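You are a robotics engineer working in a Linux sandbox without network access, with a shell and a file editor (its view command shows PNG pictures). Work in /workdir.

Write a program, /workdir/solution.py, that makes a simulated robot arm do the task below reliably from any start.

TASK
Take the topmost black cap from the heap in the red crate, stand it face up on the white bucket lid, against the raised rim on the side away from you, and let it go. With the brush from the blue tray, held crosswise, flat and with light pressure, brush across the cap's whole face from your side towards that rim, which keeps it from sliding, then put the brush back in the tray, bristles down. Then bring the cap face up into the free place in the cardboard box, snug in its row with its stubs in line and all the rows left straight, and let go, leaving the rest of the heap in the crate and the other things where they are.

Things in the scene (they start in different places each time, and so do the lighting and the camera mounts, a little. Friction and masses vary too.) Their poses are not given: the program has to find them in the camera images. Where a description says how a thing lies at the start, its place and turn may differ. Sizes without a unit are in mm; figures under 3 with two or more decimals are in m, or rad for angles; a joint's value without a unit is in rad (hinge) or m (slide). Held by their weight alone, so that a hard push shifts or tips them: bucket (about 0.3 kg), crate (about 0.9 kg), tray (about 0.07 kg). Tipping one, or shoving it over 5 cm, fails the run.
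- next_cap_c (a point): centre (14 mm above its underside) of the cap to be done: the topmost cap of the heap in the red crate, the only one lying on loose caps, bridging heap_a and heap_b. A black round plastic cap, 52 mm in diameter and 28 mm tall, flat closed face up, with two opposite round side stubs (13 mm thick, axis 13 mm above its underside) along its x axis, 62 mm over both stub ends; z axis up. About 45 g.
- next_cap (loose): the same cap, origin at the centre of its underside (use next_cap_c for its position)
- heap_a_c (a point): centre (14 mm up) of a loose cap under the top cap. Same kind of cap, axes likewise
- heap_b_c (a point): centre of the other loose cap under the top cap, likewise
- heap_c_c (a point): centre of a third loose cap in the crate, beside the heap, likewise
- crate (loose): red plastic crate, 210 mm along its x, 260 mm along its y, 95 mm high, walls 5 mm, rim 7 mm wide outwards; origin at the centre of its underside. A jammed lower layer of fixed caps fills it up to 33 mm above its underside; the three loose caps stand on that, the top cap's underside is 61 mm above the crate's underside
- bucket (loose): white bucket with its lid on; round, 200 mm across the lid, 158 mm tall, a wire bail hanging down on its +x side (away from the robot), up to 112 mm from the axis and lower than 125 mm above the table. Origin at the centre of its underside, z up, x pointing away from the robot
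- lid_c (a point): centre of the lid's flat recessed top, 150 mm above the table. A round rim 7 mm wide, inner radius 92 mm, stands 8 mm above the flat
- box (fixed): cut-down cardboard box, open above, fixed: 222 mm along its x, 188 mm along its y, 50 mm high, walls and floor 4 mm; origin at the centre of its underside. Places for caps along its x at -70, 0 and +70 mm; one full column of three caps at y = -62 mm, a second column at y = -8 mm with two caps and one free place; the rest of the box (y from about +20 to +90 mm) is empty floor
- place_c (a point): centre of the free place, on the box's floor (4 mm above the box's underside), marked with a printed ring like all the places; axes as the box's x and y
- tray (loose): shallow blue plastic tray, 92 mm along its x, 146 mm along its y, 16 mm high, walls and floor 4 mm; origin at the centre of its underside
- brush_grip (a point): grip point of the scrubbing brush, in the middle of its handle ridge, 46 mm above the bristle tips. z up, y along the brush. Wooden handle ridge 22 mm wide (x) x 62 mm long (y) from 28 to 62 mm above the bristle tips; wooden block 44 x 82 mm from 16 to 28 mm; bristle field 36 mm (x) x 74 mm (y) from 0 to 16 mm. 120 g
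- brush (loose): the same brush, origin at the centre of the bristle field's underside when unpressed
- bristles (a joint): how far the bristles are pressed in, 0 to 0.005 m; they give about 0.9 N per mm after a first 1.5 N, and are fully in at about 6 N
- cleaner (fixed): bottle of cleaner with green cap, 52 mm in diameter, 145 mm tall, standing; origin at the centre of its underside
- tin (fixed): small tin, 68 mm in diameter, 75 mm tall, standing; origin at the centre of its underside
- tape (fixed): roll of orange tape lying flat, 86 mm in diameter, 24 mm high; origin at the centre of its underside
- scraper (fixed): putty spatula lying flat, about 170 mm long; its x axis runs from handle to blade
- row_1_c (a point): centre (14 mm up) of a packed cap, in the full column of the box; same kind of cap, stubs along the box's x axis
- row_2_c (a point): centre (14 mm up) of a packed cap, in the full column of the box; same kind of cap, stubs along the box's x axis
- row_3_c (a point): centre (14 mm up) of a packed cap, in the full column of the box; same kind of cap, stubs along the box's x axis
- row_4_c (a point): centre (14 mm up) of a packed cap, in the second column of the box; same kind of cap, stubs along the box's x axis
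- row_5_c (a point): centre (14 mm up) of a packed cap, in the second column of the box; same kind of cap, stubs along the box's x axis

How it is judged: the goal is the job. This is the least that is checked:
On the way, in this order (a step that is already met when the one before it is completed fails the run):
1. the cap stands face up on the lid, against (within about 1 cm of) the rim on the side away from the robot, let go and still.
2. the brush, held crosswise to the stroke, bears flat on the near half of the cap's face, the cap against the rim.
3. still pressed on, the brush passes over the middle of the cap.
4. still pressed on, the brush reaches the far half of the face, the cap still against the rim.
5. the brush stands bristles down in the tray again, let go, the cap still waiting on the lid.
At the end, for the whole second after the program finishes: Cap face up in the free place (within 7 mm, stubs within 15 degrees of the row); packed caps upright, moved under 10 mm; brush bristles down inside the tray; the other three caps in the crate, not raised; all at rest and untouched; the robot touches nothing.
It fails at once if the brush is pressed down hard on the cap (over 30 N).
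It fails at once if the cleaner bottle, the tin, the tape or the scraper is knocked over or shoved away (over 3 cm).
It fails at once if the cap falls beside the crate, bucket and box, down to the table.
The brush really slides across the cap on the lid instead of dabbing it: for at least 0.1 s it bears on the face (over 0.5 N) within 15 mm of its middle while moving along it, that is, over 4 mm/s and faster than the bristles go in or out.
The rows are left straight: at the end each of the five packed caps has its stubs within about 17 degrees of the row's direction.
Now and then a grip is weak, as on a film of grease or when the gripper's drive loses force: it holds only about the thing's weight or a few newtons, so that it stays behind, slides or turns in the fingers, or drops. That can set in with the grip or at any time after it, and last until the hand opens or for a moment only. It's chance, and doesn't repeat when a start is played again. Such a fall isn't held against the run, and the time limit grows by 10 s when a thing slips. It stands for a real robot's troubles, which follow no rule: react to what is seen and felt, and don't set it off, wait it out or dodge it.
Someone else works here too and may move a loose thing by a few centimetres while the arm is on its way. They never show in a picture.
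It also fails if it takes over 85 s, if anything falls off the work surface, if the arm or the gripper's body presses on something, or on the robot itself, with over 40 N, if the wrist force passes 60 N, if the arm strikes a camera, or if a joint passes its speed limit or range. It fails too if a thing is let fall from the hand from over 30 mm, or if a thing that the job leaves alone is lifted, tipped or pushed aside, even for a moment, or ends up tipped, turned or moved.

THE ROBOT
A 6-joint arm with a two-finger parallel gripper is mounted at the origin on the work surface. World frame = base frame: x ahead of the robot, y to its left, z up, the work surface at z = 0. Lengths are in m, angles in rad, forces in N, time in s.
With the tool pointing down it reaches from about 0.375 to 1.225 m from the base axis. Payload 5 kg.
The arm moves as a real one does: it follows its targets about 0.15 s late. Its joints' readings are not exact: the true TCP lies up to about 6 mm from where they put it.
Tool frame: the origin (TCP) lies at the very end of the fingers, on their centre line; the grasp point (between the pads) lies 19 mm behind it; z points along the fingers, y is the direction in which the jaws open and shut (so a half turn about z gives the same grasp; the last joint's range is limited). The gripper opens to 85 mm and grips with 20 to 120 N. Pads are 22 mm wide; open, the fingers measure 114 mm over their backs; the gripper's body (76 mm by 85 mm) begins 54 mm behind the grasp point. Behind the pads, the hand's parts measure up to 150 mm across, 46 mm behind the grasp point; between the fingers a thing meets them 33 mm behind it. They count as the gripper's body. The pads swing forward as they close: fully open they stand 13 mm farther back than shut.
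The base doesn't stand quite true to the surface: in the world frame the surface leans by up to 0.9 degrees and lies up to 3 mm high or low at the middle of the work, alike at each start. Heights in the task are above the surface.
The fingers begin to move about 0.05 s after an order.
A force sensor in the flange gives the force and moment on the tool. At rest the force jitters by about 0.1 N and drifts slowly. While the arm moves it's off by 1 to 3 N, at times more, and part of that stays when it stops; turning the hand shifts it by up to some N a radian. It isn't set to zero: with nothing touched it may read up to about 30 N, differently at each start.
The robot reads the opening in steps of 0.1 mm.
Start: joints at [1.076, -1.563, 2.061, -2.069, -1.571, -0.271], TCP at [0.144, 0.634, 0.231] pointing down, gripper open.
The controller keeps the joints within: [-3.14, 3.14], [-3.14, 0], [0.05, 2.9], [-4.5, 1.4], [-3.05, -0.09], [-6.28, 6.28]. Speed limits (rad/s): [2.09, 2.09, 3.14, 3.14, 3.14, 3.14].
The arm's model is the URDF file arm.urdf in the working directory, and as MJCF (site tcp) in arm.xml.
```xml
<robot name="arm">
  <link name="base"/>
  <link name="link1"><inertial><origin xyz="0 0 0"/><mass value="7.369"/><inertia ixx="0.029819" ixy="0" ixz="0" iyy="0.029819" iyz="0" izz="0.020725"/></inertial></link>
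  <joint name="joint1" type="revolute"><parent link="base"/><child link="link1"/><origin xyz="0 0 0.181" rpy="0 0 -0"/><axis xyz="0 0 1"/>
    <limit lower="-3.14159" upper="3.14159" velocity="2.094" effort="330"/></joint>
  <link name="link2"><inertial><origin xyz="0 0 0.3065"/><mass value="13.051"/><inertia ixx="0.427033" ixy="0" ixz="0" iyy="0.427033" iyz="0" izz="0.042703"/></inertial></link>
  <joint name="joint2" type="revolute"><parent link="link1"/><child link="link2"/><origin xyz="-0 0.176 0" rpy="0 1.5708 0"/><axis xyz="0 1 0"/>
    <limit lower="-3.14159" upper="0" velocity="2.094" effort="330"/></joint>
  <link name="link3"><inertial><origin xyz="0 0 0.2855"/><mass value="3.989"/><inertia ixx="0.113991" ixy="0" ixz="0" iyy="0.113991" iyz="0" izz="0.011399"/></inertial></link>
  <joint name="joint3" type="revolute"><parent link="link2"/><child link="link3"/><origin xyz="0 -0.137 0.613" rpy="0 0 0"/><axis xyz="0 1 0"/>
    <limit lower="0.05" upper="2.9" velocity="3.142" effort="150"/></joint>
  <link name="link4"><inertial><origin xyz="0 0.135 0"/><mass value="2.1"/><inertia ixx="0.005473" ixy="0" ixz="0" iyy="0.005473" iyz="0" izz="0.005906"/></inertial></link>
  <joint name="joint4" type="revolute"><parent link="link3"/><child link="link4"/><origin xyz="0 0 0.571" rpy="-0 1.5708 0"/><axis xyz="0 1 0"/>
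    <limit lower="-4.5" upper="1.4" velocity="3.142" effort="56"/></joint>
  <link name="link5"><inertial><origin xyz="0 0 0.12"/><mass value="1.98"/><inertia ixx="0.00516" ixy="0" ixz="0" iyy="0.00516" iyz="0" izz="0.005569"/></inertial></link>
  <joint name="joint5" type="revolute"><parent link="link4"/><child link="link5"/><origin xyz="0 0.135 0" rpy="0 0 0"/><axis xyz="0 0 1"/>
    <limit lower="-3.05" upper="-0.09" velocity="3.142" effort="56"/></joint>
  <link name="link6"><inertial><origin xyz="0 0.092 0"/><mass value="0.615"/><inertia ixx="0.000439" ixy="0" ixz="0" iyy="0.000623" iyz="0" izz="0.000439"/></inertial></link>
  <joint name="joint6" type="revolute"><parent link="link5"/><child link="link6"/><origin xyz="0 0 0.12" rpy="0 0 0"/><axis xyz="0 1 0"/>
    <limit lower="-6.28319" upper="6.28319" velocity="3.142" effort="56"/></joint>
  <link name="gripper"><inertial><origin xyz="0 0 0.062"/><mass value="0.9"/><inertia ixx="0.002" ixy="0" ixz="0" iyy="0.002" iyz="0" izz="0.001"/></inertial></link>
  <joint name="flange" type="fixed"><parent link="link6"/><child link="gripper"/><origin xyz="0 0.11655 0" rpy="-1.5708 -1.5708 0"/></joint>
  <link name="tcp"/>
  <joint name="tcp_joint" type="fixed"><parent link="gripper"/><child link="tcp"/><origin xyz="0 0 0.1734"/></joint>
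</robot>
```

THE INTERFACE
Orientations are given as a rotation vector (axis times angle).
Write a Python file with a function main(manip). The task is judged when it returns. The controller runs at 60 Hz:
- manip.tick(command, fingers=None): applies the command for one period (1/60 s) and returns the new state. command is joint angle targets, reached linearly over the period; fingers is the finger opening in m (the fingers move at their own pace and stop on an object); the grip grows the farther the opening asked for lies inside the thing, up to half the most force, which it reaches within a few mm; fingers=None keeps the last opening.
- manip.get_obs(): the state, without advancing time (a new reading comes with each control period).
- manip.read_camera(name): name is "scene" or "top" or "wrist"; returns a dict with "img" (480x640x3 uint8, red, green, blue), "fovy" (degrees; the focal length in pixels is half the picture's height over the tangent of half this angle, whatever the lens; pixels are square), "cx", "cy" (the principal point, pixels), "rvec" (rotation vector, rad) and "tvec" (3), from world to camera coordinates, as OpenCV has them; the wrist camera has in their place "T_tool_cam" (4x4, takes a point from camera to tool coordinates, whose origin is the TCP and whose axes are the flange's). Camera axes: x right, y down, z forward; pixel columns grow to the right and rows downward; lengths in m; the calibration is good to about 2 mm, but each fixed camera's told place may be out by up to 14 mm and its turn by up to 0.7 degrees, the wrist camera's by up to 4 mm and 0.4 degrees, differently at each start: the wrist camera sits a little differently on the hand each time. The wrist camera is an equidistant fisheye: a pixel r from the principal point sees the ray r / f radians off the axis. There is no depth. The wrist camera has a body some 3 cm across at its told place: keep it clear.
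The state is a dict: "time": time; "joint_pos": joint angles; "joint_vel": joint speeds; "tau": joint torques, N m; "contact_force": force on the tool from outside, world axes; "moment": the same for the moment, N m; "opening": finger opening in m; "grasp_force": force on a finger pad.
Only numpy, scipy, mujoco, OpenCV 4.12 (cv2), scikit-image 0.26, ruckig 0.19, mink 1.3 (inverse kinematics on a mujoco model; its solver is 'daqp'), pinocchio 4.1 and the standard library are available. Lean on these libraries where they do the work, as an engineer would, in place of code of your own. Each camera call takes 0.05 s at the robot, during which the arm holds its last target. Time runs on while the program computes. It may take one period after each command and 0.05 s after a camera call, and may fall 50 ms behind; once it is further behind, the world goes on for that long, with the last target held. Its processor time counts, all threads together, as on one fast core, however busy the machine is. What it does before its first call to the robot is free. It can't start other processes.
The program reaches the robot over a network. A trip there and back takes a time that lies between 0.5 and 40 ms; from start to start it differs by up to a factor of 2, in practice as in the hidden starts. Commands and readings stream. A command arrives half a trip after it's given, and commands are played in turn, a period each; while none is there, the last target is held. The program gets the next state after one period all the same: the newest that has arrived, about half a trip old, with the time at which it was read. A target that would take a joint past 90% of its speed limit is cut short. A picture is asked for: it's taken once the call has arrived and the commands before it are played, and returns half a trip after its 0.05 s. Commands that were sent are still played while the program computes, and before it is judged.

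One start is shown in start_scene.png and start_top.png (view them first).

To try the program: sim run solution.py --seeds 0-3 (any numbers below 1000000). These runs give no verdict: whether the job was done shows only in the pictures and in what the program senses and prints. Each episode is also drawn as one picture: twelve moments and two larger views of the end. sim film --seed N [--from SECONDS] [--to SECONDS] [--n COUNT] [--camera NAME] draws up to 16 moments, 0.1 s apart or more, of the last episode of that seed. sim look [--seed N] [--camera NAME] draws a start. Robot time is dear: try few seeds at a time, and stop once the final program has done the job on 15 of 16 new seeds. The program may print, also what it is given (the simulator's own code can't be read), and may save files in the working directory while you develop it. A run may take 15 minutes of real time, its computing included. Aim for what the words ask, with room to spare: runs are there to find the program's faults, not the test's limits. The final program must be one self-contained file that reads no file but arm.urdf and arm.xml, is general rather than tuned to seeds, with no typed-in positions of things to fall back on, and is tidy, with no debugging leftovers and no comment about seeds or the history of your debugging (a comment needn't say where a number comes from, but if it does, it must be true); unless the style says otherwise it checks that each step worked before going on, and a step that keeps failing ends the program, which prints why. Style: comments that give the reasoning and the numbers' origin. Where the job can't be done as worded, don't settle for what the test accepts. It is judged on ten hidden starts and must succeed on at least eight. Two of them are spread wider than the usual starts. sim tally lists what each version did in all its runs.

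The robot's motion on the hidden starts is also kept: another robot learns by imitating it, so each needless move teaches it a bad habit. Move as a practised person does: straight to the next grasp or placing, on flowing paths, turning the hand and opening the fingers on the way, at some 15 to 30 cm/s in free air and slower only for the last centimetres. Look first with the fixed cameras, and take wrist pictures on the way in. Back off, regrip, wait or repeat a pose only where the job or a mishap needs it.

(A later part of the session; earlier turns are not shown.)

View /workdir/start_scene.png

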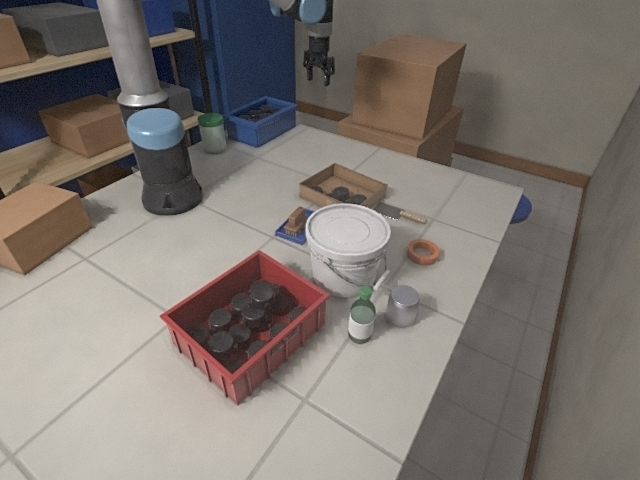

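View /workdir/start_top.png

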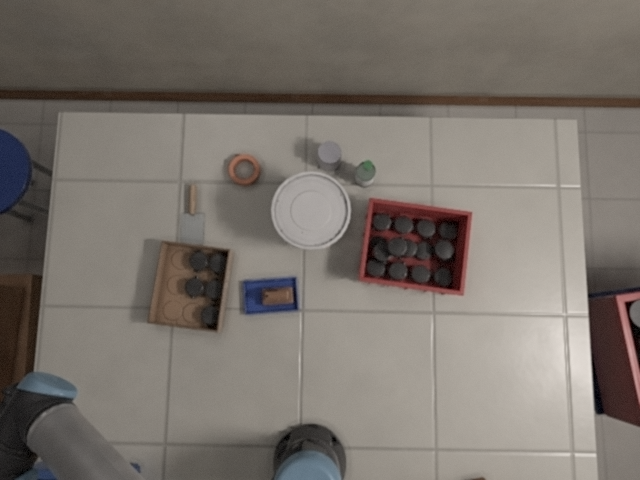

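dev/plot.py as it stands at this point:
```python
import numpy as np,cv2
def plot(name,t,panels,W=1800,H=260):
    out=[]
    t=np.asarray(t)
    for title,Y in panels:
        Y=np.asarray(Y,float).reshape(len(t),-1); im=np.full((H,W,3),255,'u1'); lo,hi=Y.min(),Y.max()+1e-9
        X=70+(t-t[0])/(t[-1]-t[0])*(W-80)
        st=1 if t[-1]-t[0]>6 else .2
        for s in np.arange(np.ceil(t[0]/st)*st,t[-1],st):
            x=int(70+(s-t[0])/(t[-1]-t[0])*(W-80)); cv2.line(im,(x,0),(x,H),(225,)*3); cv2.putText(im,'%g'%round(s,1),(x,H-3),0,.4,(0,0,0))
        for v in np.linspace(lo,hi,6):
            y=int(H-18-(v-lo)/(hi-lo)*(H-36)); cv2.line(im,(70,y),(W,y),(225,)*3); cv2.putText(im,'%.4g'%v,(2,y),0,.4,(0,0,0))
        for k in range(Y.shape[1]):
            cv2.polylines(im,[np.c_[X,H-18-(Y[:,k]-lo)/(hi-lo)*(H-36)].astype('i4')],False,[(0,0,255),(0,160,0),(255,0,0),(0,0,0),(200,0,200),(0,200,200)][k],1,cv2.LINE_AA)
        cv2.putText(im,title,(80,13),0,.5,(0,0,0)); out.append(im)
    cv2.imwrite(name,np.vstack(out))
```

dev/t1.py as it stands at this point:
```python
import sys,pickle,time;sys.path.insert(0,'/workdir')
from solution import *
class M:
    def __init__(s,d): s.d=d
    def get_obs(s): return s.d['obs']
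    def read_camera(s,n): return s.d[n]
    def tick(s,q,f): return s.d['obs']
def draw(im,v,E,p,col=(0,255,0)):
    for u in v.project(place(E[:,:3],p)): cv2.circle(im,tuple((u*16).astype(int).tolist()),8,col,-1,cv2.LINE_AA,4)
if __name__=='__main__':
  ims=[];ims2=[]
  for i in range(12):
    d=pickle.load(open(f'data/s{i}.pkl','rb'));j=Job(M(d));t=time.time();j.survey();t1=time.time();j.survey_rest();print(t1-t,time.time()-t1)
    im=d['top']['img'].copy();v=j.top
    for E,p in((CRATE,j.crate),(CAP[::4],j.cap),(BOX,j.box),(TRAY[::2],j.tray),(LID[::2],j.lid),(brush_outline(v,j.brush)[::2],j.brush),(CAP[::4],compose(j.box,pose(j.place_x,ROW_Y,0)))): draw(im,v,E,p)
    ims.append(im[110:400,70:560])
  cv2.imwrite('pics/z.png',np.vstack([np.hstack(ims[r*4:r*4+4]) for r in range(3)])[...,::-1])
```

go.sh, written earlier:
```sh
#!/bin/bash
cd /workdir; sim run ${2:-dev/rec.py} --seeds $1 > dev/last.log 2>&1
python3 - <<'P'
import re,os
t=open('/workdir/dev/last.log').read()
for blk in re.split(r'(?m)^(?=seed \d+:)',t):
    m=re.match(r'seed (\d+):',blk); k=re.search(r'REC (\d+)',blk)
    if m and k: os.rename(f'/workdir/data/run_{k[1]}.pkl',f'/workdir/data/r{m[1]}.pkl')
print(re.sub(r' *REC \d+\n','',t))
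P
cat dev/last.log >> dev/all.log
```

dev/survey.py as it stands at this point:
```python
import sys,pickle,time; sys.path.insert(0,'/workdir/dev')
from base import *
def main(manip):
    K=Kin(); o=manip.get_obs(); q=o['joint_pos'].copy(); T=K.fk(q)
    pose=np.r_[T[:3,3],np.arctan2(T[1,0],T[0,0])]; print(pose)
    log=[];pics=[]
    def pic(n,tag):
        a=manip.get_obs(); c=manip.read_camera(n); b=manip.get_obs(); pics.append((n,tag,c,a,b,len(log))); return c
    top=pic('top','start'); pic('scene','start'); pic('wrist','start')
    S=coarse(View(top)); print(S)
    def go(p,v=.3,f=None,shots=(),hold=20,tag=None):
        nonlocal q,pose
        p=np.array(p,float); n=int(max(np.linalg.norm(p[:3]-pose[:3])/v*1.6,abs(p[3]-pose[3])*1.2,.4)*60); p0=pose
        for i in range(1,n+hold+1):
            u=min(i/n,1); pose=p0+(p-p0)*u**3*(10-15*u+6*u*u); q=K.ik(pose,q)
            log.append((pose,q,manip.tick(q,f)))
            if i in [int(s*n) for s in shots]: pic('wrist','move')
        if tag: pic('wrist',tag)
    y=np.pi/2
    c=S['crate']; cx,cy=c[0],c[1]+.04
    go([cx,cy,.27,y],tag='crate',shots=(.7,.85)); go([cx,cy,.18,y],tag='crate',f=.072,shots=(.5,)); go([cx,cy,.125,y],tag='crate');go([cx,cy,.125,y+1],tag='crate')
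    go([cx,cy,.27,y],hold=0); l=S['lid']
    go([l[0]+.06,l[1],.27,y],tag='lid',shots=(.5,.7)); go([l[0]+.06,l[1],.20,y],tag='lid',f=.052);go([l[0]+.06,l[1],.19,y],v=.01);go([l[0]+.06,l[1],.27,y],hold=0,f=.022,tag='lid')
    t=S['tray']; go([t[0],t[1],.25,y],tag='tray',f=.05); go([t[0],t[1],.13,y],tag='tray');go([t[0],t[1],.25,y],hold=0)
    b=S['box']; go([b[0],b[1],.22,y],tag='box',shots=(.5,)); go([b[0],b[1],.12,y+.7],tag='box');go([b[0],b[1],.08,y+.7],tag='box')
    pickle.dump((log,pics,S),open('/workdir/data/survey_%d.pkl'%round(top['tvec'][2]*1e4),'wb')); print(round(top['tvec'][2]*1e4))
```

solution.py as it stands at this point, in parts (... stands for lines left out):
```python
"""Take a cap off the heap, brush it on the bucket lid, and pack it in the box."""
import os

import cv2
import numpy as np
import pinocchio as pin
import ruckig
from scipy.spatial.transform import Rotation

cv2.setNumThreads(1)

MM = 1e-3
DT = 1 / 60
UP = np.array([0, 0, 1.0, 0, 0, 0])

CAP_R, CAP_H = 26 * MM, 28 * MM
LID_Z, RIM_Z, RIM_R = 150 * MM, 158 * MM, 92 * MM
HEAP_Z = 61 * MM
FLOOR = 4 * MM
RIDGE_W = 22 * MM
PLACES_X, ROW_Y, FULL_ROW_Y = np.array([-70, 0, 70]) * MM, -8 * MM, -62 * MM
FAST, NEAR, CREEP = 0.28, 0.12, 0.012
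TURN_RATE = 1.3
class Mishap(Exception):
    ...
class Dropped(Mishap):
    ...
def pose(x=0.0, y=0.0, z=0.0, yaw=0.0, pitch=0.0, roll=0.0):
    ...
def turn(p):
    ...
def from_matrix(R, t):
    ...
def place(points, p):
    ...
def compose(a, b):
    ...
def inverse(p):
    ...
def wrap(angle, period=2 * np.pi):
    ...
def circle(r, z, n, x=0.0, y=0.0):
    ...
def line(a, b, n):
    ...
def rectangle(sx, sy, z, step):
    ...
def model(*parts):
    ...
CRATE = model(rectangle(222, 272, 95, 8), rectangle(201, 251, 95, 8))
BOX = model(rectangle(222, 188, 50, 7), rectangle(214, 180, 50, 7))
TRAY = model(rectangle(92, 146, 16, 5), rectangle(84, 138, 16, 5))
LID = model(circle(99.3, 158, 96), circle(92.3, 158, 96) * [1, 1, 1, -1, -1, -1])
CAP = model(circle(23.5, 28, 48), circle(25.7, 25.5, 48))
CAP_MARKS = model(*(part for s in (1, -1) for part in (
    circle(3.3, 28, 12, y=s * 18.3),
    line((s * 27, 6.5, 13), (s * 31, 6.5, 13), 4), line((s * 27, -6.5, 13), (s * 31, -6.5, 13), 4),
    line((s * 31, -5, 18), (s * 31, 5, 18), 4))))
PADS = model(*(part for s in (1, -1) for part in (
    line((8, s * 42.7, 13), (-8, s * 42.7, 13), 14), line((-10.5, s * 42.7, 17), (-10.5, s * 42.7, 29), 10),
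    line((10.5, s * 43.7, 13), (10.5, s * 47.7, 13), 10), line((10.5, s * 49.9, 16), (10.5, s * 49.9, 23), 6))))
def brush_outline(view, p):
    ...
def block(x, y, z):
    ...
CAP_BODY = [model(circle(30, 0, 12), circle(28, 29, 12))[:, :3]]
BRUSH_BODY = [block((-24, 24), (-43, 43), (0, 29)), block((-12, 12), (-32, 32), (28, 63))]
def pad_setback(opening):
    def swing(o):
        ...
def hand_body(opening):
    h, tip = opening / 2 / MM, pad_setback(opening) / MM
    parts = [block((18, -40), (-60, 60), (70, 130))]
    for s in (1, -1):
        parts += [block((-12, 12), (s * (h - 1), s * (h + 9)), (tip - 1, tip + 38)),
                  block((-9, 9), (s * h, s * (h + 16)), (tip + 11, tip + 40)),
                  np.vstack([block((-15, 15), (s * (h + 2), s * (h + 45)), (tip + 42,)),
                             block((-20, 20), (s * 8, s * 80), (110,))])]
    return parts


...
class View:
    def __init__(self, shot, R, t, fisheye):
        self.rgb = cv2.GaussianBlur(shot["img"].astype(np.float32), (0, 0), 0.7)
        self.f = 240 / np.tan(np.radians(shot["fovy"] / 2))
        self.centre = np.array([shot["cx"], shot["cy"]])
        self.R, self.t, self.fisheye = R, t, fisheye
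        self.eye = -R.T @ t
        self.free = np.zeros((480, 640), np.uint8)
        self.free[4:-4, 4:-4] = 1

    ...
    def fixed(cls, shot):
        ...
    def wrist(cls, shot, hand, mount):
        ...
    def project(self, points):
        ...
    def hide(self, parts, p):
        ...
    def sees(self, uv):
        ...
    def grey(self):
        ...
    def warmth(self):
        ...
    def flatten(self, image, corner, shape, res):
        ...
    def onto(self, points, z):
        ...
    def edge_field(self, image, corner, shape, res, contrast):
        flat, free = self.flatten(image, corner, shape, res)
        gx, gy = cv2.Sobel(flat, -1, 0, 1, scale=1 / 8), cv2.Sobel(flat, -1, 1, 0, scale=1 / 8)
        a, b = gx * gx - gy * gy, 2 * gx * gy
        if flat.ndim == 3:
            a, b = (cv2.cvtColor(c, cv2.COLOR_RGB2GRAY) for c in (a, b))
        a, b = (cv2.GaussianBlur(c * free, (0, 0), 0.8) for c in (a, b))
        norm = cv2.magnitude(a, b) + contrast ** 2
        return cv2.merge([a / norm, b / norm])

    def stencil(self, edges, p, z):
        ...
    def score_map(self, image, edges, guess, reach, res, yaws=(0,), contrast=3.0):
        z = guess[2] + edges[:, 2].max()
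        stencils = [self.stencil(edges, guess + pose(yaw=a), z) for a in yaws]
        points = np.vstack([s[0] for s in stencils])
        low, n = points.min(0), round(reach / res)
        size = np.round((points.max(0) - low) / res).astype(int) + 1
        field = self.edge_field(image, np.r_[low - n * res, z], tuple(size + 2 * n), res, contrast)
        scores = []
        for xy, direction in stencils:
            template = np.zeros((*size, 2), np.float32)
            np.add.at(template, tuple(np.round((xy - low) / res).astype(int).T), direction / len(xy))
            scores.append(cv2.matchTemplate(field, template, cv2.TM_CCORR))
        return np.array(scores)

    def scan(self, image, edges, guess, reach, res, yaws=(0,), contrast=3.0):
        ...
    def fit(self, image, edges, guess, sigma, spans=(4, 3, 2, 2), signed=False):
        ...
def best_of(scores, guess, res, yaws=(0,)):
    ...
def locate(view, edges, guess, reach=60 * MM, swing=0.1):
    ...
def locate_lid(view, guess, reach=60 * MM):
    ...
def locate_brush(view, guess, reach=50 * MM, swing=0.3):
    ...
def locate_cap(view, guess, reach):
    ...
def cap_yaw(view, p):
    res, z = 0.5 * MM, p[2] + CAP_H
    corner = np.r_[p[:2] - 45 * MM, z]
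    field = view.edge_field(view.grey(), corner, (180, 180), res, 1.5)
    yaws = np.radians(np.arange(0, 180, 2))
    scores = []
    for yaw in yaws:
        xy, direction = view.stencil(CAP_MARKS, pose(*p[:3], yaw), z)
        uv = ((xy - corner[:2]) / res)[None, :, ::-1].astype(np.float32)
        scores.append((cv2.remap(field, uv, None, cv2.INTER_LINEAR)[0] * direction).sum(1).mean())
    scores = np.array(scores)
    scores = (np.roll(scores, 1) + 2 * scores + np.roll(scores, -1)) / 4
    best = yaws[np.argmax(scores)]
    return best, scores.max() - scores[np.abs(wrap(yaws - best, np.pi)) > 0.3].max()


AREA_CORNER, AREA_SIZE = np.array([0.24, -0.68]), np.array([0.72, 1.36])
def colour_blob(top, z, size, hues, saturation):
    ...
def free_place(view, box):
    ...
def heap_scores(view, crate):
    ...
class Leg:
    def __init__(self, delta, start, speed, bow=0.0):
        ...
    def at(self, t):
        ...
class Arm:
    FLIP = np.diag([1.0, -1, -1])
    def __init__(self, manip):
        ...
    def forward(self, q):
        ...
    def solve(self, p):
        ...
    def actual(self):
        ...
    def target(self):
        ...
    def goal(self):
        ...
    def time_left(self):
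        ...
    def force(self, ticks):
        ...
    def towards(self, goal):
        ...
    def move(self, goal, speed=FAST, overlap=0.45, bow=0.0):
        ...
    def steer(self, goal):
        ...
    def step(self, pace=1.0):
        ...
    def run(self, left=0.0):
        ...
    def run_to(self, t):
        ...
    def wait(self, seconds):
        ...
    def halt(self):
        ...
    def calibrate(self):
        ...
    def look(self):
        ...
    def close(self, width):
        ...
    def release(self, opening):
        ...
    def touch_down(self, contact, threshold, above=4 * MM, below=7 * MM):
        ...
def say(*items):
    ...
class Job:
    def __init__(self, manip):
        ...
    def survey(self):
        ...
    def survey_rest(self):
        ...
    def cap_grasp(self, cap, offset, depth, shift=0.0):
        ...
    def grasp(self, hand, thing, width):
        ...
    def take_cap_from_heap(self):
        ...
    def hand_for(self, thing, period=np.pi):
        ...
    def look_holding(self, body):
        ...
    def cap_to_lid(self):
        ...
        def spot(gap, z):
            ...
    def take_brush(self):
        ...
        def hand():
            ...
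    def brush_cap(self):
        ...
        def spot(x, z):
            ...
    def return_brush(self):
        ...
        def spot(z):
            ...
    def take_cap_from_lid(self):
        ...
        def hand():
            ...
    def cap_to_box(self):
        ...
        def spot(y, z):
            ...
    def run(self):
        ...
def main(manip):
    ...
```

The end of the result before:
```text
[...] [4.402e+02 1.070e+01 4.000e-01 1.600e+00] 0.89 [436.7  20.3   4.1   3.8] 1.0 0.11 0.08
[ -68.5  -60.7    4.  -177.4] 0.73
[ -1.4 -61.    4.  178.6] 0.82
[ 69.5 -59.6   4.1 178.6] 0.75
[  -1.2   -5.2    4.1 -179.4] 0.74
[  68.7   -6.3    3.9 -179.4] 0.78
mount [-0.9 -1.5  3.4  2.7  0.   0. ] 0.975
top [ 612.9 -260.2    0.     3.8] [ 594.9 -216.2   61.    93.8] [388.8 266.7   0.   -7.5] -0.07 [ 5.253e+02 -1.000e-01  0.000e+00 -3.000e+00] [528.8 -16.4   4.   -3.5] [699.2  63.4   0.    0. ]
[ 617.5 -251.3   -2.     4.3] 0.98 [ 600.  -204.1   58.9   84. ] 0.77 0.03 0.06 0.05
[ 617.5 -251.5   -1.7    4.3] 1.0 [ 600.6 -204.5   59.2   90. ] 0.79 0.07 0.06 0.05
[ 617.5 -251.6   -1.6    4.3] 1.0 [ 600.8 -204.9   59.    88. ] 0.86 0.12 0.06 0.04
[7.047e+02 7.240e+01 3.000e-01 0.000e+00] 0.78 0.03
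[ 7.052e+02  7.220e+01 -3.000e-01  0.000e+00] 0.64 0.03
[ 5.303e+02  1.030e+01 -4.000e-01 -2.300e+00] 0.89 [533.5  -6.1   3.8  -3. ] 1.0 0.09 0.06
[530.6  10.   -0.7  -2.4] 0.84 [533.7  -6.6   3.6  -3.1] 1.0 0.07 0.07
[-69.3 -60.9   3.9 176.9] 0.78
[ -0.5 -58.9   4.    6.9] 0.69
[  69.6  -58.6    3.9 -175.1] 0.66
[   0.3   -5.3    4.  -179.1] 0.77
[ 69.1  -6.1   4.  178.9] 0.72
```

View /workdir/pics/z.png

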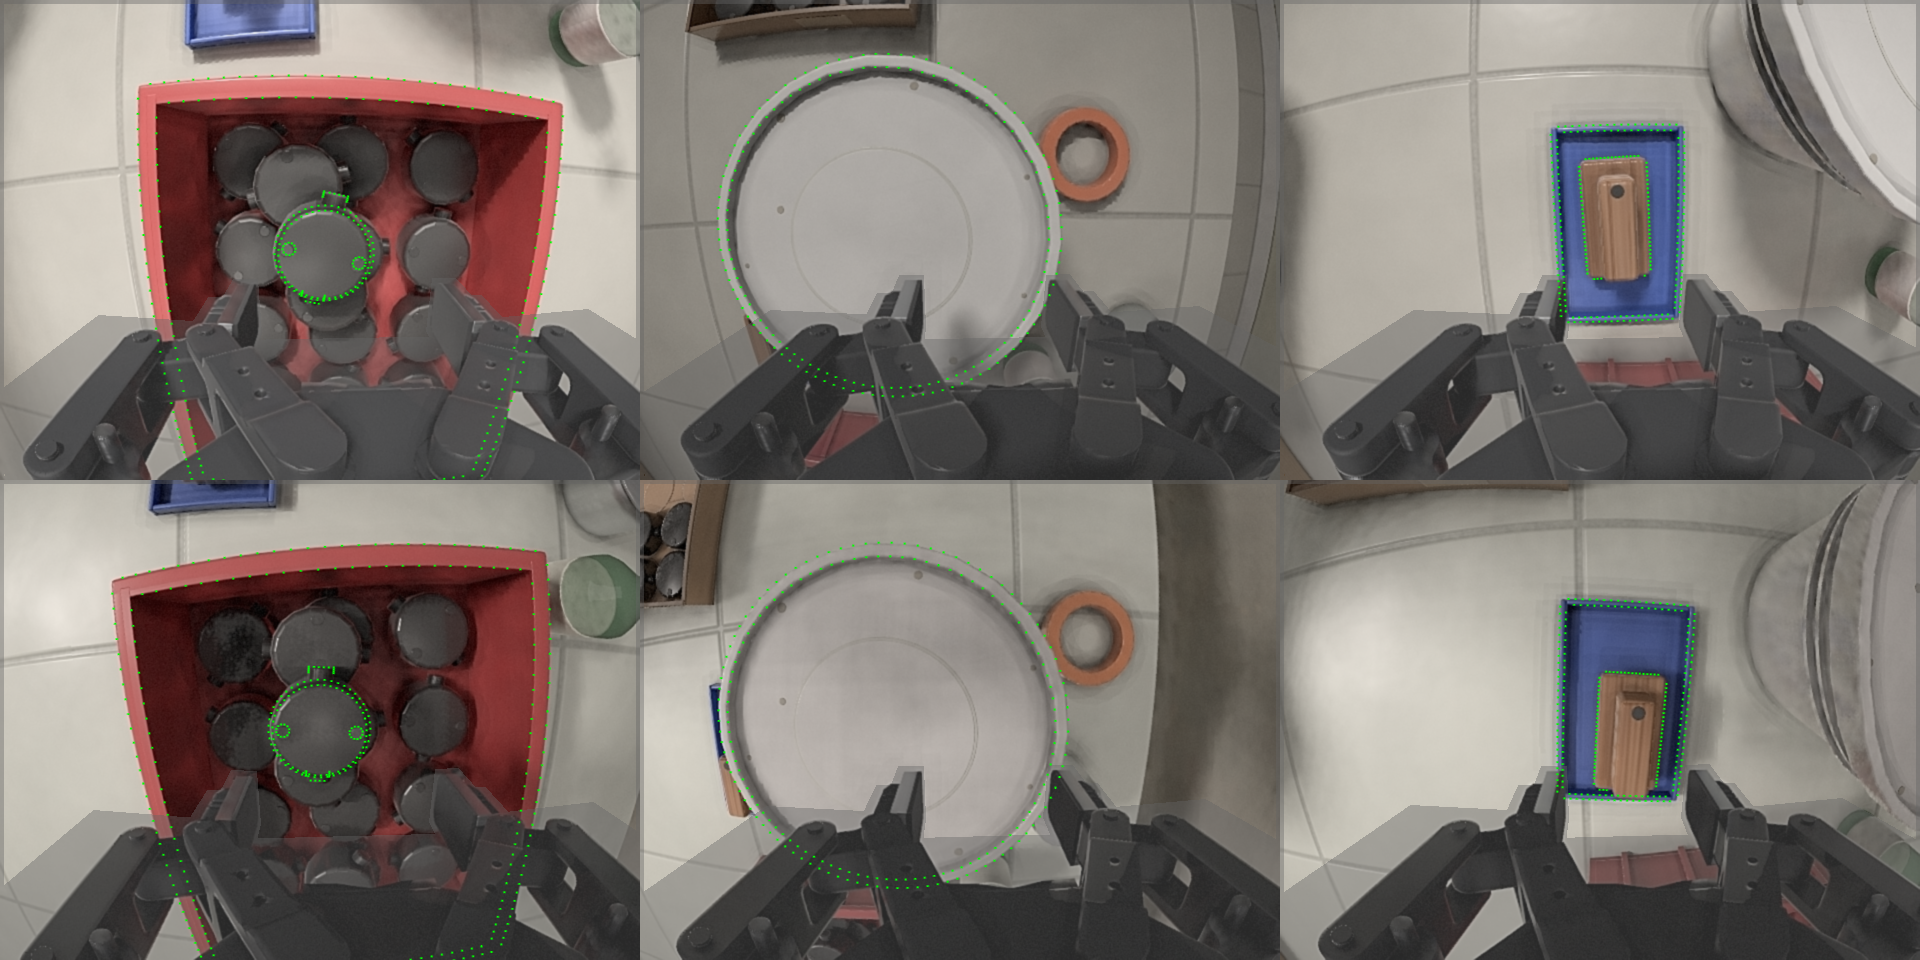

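```bash
cd /workdir; python3 - <<'E'
s=open('solution.py').read()
s=s.replace('''        scores = []
        for xy, direction in stencils:
            template = np.zeros((*size, 2), np.float32)
            np.add.at(template, tuple(np.round((xy - low) / res).astype(int).T), direction / len(xy))
            scores.append(cv2.matchTemplate(field, template, cv2.TM_CCORR))
        return np.array(scores)
''','''        windows = sliding_window_view(field, (2 * n + 1, 2 * n + 1), (1, 2))
        scores = []
        for xy, direction in stencils:
            i, j = np.round((xy - low) / res).astype(int).T
            scores.append(np.einsum("cnij,nc->ij", windows[:, i, j], direction.astype(np.float32)) / len(xy))
        return np.array(scores)
''')
s=s.replace("return cv2.merge([a / norm, b / norm])","return np.array([a / norm, b / norm])")
s=s.replace("import ruckig\nfrom scipy.spatial.transform import Rotation\n","import ruckig\nfrom numpy.lib.stride_tricks import sliding_window_view\n").replace("import os\n\n","")
s=s.replace("    field = view.edge_field(view.grey(), corner, (180, 180), res, 1.5)","    field = cv2.merge(view.edge_field(view.grey(), corner, (180, 180), res, 1.5))")
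s=s.replace("block((18, -40), (-60, 60), (70, 130))","block((19, -40), (-25, 25), (70, 130))")
s=s.replace('''cv2.GaussianBlur(shot["img"].astype(np.float32), (0, 0), 0.7)''','''cv2.GaussianBlur(shot["img"].astype(np.float32), (3, 3), 0.75)''')
s=s.replace("cv2.GaussianBlur(c * free, (0, 0), 0.8)","cv2.GaussianBlur(c * free, (3, 3), 0.9)")
open('solution.py','w').write(s)
E
python3 dev/t2.py | head -40; dev/go.sh 5-6
```

```text
mount [-2.2  2.4  1.3  2.   0.   0. ] 0.975
top [ 467.8 -238.9    0.     6.5] [ 467.8 -190.9   61.    96.5] [465.1 385.5   0.    0.9] 0.07 [407.  125.3   0.   -5.3] [411.4 141.9   4.   -5.7] [683.4 -27.6   0.    0. ]
mount [-2.2  2.4  1.3  2.   0.   0. ] 0.975
top [ 467.8 -238.9    0.     6.5] [ 467.8 -190.9   61.    96.5] [465.1 385.5   0.    0.9] 0.07 [407.  125.3   0.   -5.3] [411.4 141.9   4.   -5.7] [683.4 -27.6   0.    0. ]
         14315 function calls (14285 primitive calls) in 0.219 seconds

   Ordered by: internal time
   List reduced from 237 to 12 due to restriction <12>

   ncalls  tottime  percall  cumtime  percall filename:lineno(function)
        8    0.032    0.004    0.075    0.009 /workdir/solution.py:206(score_map)
        8    0.027    0.003    0.073    0.009 /workdir/solution.py:223(fit)
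       65    0.017    0.000    0.017    0.000 {remap}
       26    0.015    0.001    0.015    0.001 {built-in method numpy._core._multiarray_umath.c_einsum}
       19    0.010    0.001    0.010    0.001 {GaussianBlur}
      188    0.009    0.000    0.009    0.000 /workdir/solution.py:159(project)
        3    0.008    0.003    0.024    0.008 /workdir/solution.py:308(colour_blob)
      255    0.007    0.000    0.007    0.000 {method 'reduce' of 'numpy.ufunc' objects}
        2    0.006    0.003    0.006    0.003 /workdir/solution.py:177(warmth)
      251    0.006    0.000    0.006    0.000 {method 'astype' of 'numpy.ndarray' objects}
      234    0.005    0.000    0.007    0.000 /workdir/solution.py:47(place)


mount [ 2.1 -1.2 -1.1 -0.1  0.   0. ] 0.9875
top [ 499.  -245.1    0.    -2.3] [ 483.  -197.1   61.    87.8] [496.4 406.1   0.   -5.9] -0.07 [436.8  -1.3   0.   -0. ] [433.2  16.8   4.    2.7] [583.3 138.    0.    0. ]
[ 506.9 -243.6   -1.5   -1. ] 0.95 [ 489.6 -195.6   59.4   76. ] 0.85 0.15 0.02 0.04
[ 506.8 -244.    -1.3   -1. ] 1.0 [ 489.7 -196.2   59.7   76. ] 0.86 0.23 0.02 0.05
[ 506.7 -244.3   -1.1   -1. ] 0.99 [ 489.4 -196.1   59.7   76. ] 0.85 0.18 0.02 0.05
[ 5.855e+02  1.442e+02 -1.000e-01  0.000e+00] 0.97 0.02
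[ 5.856e+02  1.440e+02 -3.000e-01  0.000e+00] 0.82 0.01
[440.   11.4   0.6   1.5] 0.93 [436.7  21.    4.8   3.8] 1.0 0.03 0.02
[4.402e+02 1.080e+01 4.000e-01 1.600e+00] 0.87 [436.7  20.4   4.1   3.8] 1.0 0.02 0.02
[ -68.4  -60.7    4.  -177.4] 0.73
[ -1.4 -61.    4.  178.7] 0.82
[ 69.5 -59.5   4.1 178.7] 0.74
[  -1.2   -5.2    4.1 -179.4] 0.74
[  68.9   -6.3    3.9 -179.4] 0.79
mount [-0.9 -1.5  3.4  2.8  0.   0. ] 0.975
top [ 612.9 -260.3    0.     3.8] [ 594.9 -216.3   61.    93.8] [388.7 266.7   0.   -7.5] -0.07 [ 5.254e+02 -1.000e-01  0.000e+00 -2.900e+00] [528.7 -16.6   4.   -3.6] [699.2  63.5   0.    0. ]
seed 5: ran (31.68 s)
  peaks (forces smoothed over 0.04 s; joint_speed as a share of its limit): {'wrist_N': 32.77, 'joint_speed': 0.63}
  printed:
      0.0 mount [ 2.1 -1.2 -1.1 -0.1  0.   0. ] 0.9875
      0.8 top [ 499.  -245.1    0.    -2.3] [ 483.  -197.1   61.    87.8] [496.4 406.1   0.   -5.9] -0.07 [436.8  -1.3   0.   -0. ] [433.2  16.8   4.    2.7] [583.3 138.    0.    0. ]
      3.8 heap [ 507.  -243.9   -1.4   -1. ] 0.98 [ 489.6 -196.1   59.5   76. ] 0.82
      4.2 heap [ 506.8 -244.    -1.4   -1. ] 1.0 [ 490.4 -196.3   59.5   76. ] 0.86
      5.7 closed 0.050183 60.9063184261322
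      7.2 lid [ 5.847e+02  1.435e+02 -4.000e-01  0.000e+00] 0.92
      7.7 lid [585.9 145.1  -0.7   0. ] 0.78
      8.8 touch 5.4
     10.8 brush [440.1   7.2   1.4   1.5] 0.9 [436.7  20.8   5.3   4.2] 1.0
     11.1 brush [ 4.401e+02  1.080e+01 -2.000e-01  1.700e+00] 0.87 [436.6  20.2   3.4   3.8] 1.0
     12.8 closed 0.020864999999999998 62.700440883636475
     14.3 lid [ 5.853e+02  1.448e+02 -1.000e-01  0.000e+00] 0.87 [644.9 143.4 154.5  92. ] [650.3 144.8 154.7  90. ]
     16.0 touch -5.5
     19.6 tray [4.399e+02 1.520e+01 2.000e-01 1.700e+00] 0.95
     20.1 tray [4.437e+02 1.090e+01 2.000e-01 1.700e+00] 0.93
     21.8 touch -0.3
     23.4 lid [ 5.850e+02  1.444e+02 -3.000e-01  0.000e+00] 0.83 [643.8 142.8 154.4  92. ] 0.75 58.87
     23.9 lid [585.7 144.   -0.6   0. ] 0.87 [646.1 142.7 154.2  94. ] 0.86 60.39
     25.5 closed 0.049006 60.577486753463745
     27.2 box [489.9 412.5   1.9  -4.7] 1.0
     27.8 box [490.1 412.8  -1.1  -4.8] 1.0
     29.2 touch 6.0
     30.3 packed [-71.6  -2.7  12.2 134.7] 0.75
seed 6: ran (32.82 s)
  peaks (forces smoothed over 0.04 s; joint_speed as a share of its limit): {'wrist_N': 23.0, 'joint_speed': 0.5}
  printed:
      0.0 mount [-0.9 -1.5  3.4  2.8  0.   0. ] 0.975
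      0.8 top [ 612.9 -260.3    0.     3.8] [ 594.9 -216.3   61.    93.8] [388.7 266.7   0.   -7.5] -0.07 [ 5.254e+02 -1.000e-01  0.000e+00 -2.900e+00] [528.7 -16.6   4.   -3.6] [699.2  63.5   0.    0. ]
      4.1 heap [ 617.9 -251.7   -1.8    4.3] 1.0 [ 600.5 -205.2   59.    86. ] 0.82
      4.5 heap [ 617.7 -251.4   -1.     4.4] 1.0 [ 600.6 -205.2   59.7   90. ] 0.83
      5.9 closed 0.050076 61.28249645233154
      7.3 lid [703.8  72.   -1.2   0. ] 0.77
      7.8 lid [7.051e+02 7.240e+01 5.000e-01 0.000e+00] 0.58
      9.6 touch -2.2
     11.5 brush [530.8  10.6   1.6  -2.3] 0.89 [534.3  -5.9   5.7  -3.1] 1.0
     11.9 brush [533.6  10.2  -0.8  -2.2] 0.77 [533.4  -6.4   3.6  -3.1] 1.0
     13.6 closed 0.020864999999999998 62.60519027709961
     15.0 lid [ 7.047e+02  7.320e+01 -7.000e-01  0.000e+00] 0.65 [769.5  73.7 148.3  90. ] [769.7  73.2 148.4  90. ]
     16.2 touch 1.1
     19.8 tray [531.5  10.4  -1.1  -2.3] 0.91
     20.4 tray [541.2  13.3  -1.8  -3. ] 0.73
     22.0 touch 0.5
     23.6 lid [ 7.046e+02  7.280e+01 -6.000e-01  0.000e+00] 0.57 [769.4  73.  148.3  90. ] 0.68 64.82
     24.0 lid [ 7.044e+02  7.190e+01 -3.000e-01  0.000e+00] 0.6 [769.2  71.4 147.9  90. ] 0.84 64.89
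     25.7 closed 0.049862 62.33454465866089
     27.8 box [394.6 276.9   2.6  -6.9] 0.94
     28.4 box [395.  278.    0.5  -7. ] 1.0
     30.3 touch -0.9
     31.4 packed [-68.9  -4.4   2.7  77. ] 0.82
seed 5 drawn, picture: /workdir/pics/film_16_5.png
seed 6 drawn, picture: /workdir/pics/film_16_6.png
2 run
```

```bash
cd /workdir; cat > dev/show.py <<'E'
import sys,pickle;sys.path.insert(0,'/workdir');sys.path.insert(0,'/workdir/dev')
from solution import *
from plot import plot
from t1 import M,draw
def load(seed): return pickle.load(open(f'/workdir/data/r{seed}.pkl','rb'))
def arm0(log): return Arm(M({'obs':log[0][2]}))
def view(p):
    v=View.wrist(p[1],*p[3]); v.hide(hand_body(p[2]['opening']),p[3][0]); return v
if __name__=='__main__':
    log,pics=load(sys.argv[1]); t0,t1=(float(a) for a in sys.argv[2:4]) if len(sys.argv)>2 else (0,1e3)
    A=arm0(log); log=[l for l in log if t0<=l[2]['time']<=t1]
    t=np.array([l[2]['time'] for l in log]);P=np.array([A.forward(l[2]['joint_pos']) for l in log]);C=np.array([A.forward(l[0]) for l in log]);F=np.array([l[2]['contact_force'] for l in log])
    V=np.gradient(P[:,:3],axis=0)/np.maximum(np.gradient(t),1e-3)[:,None]
    plot('/workdir/pics/p.png',t,[('vel',np.c_[V,np.linalg.norm(V,axis=1)]),('z',np.c_[P[:,2],C[:,2]]),('F',np.clip(F-F[0],-12,12)),('open',[(l[2]['opening']*1e3,l[2]['grasp_force']) for l in log])])
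    ims=[]
    for p in pics[3:]:
        if t0<=p[2]['time']<=t1:
            im=p[1]['img'][...,::-1].copy();cv2.putText(im,'%.1f %s'%(p[2]['time'],p[4]),(5,20),0,.7,(0,255,255),2);ims.append(cv2.resize(im,None,fx=.75,fy=.75,interpolation=cv2.INTER_AREA))
    if ims:
        ims+=[ims[0]*0]*(-len(ims)%4)
        cv2.imwrite('/workdir/pics/w.png',np.vstack([np.hstack(ims[i:i+4]) for i in range(0,len(ims),4)]))
E
python3 dev/show.py 5
```

View /workdir/pics/p.png

View /workdir/pics/w.png

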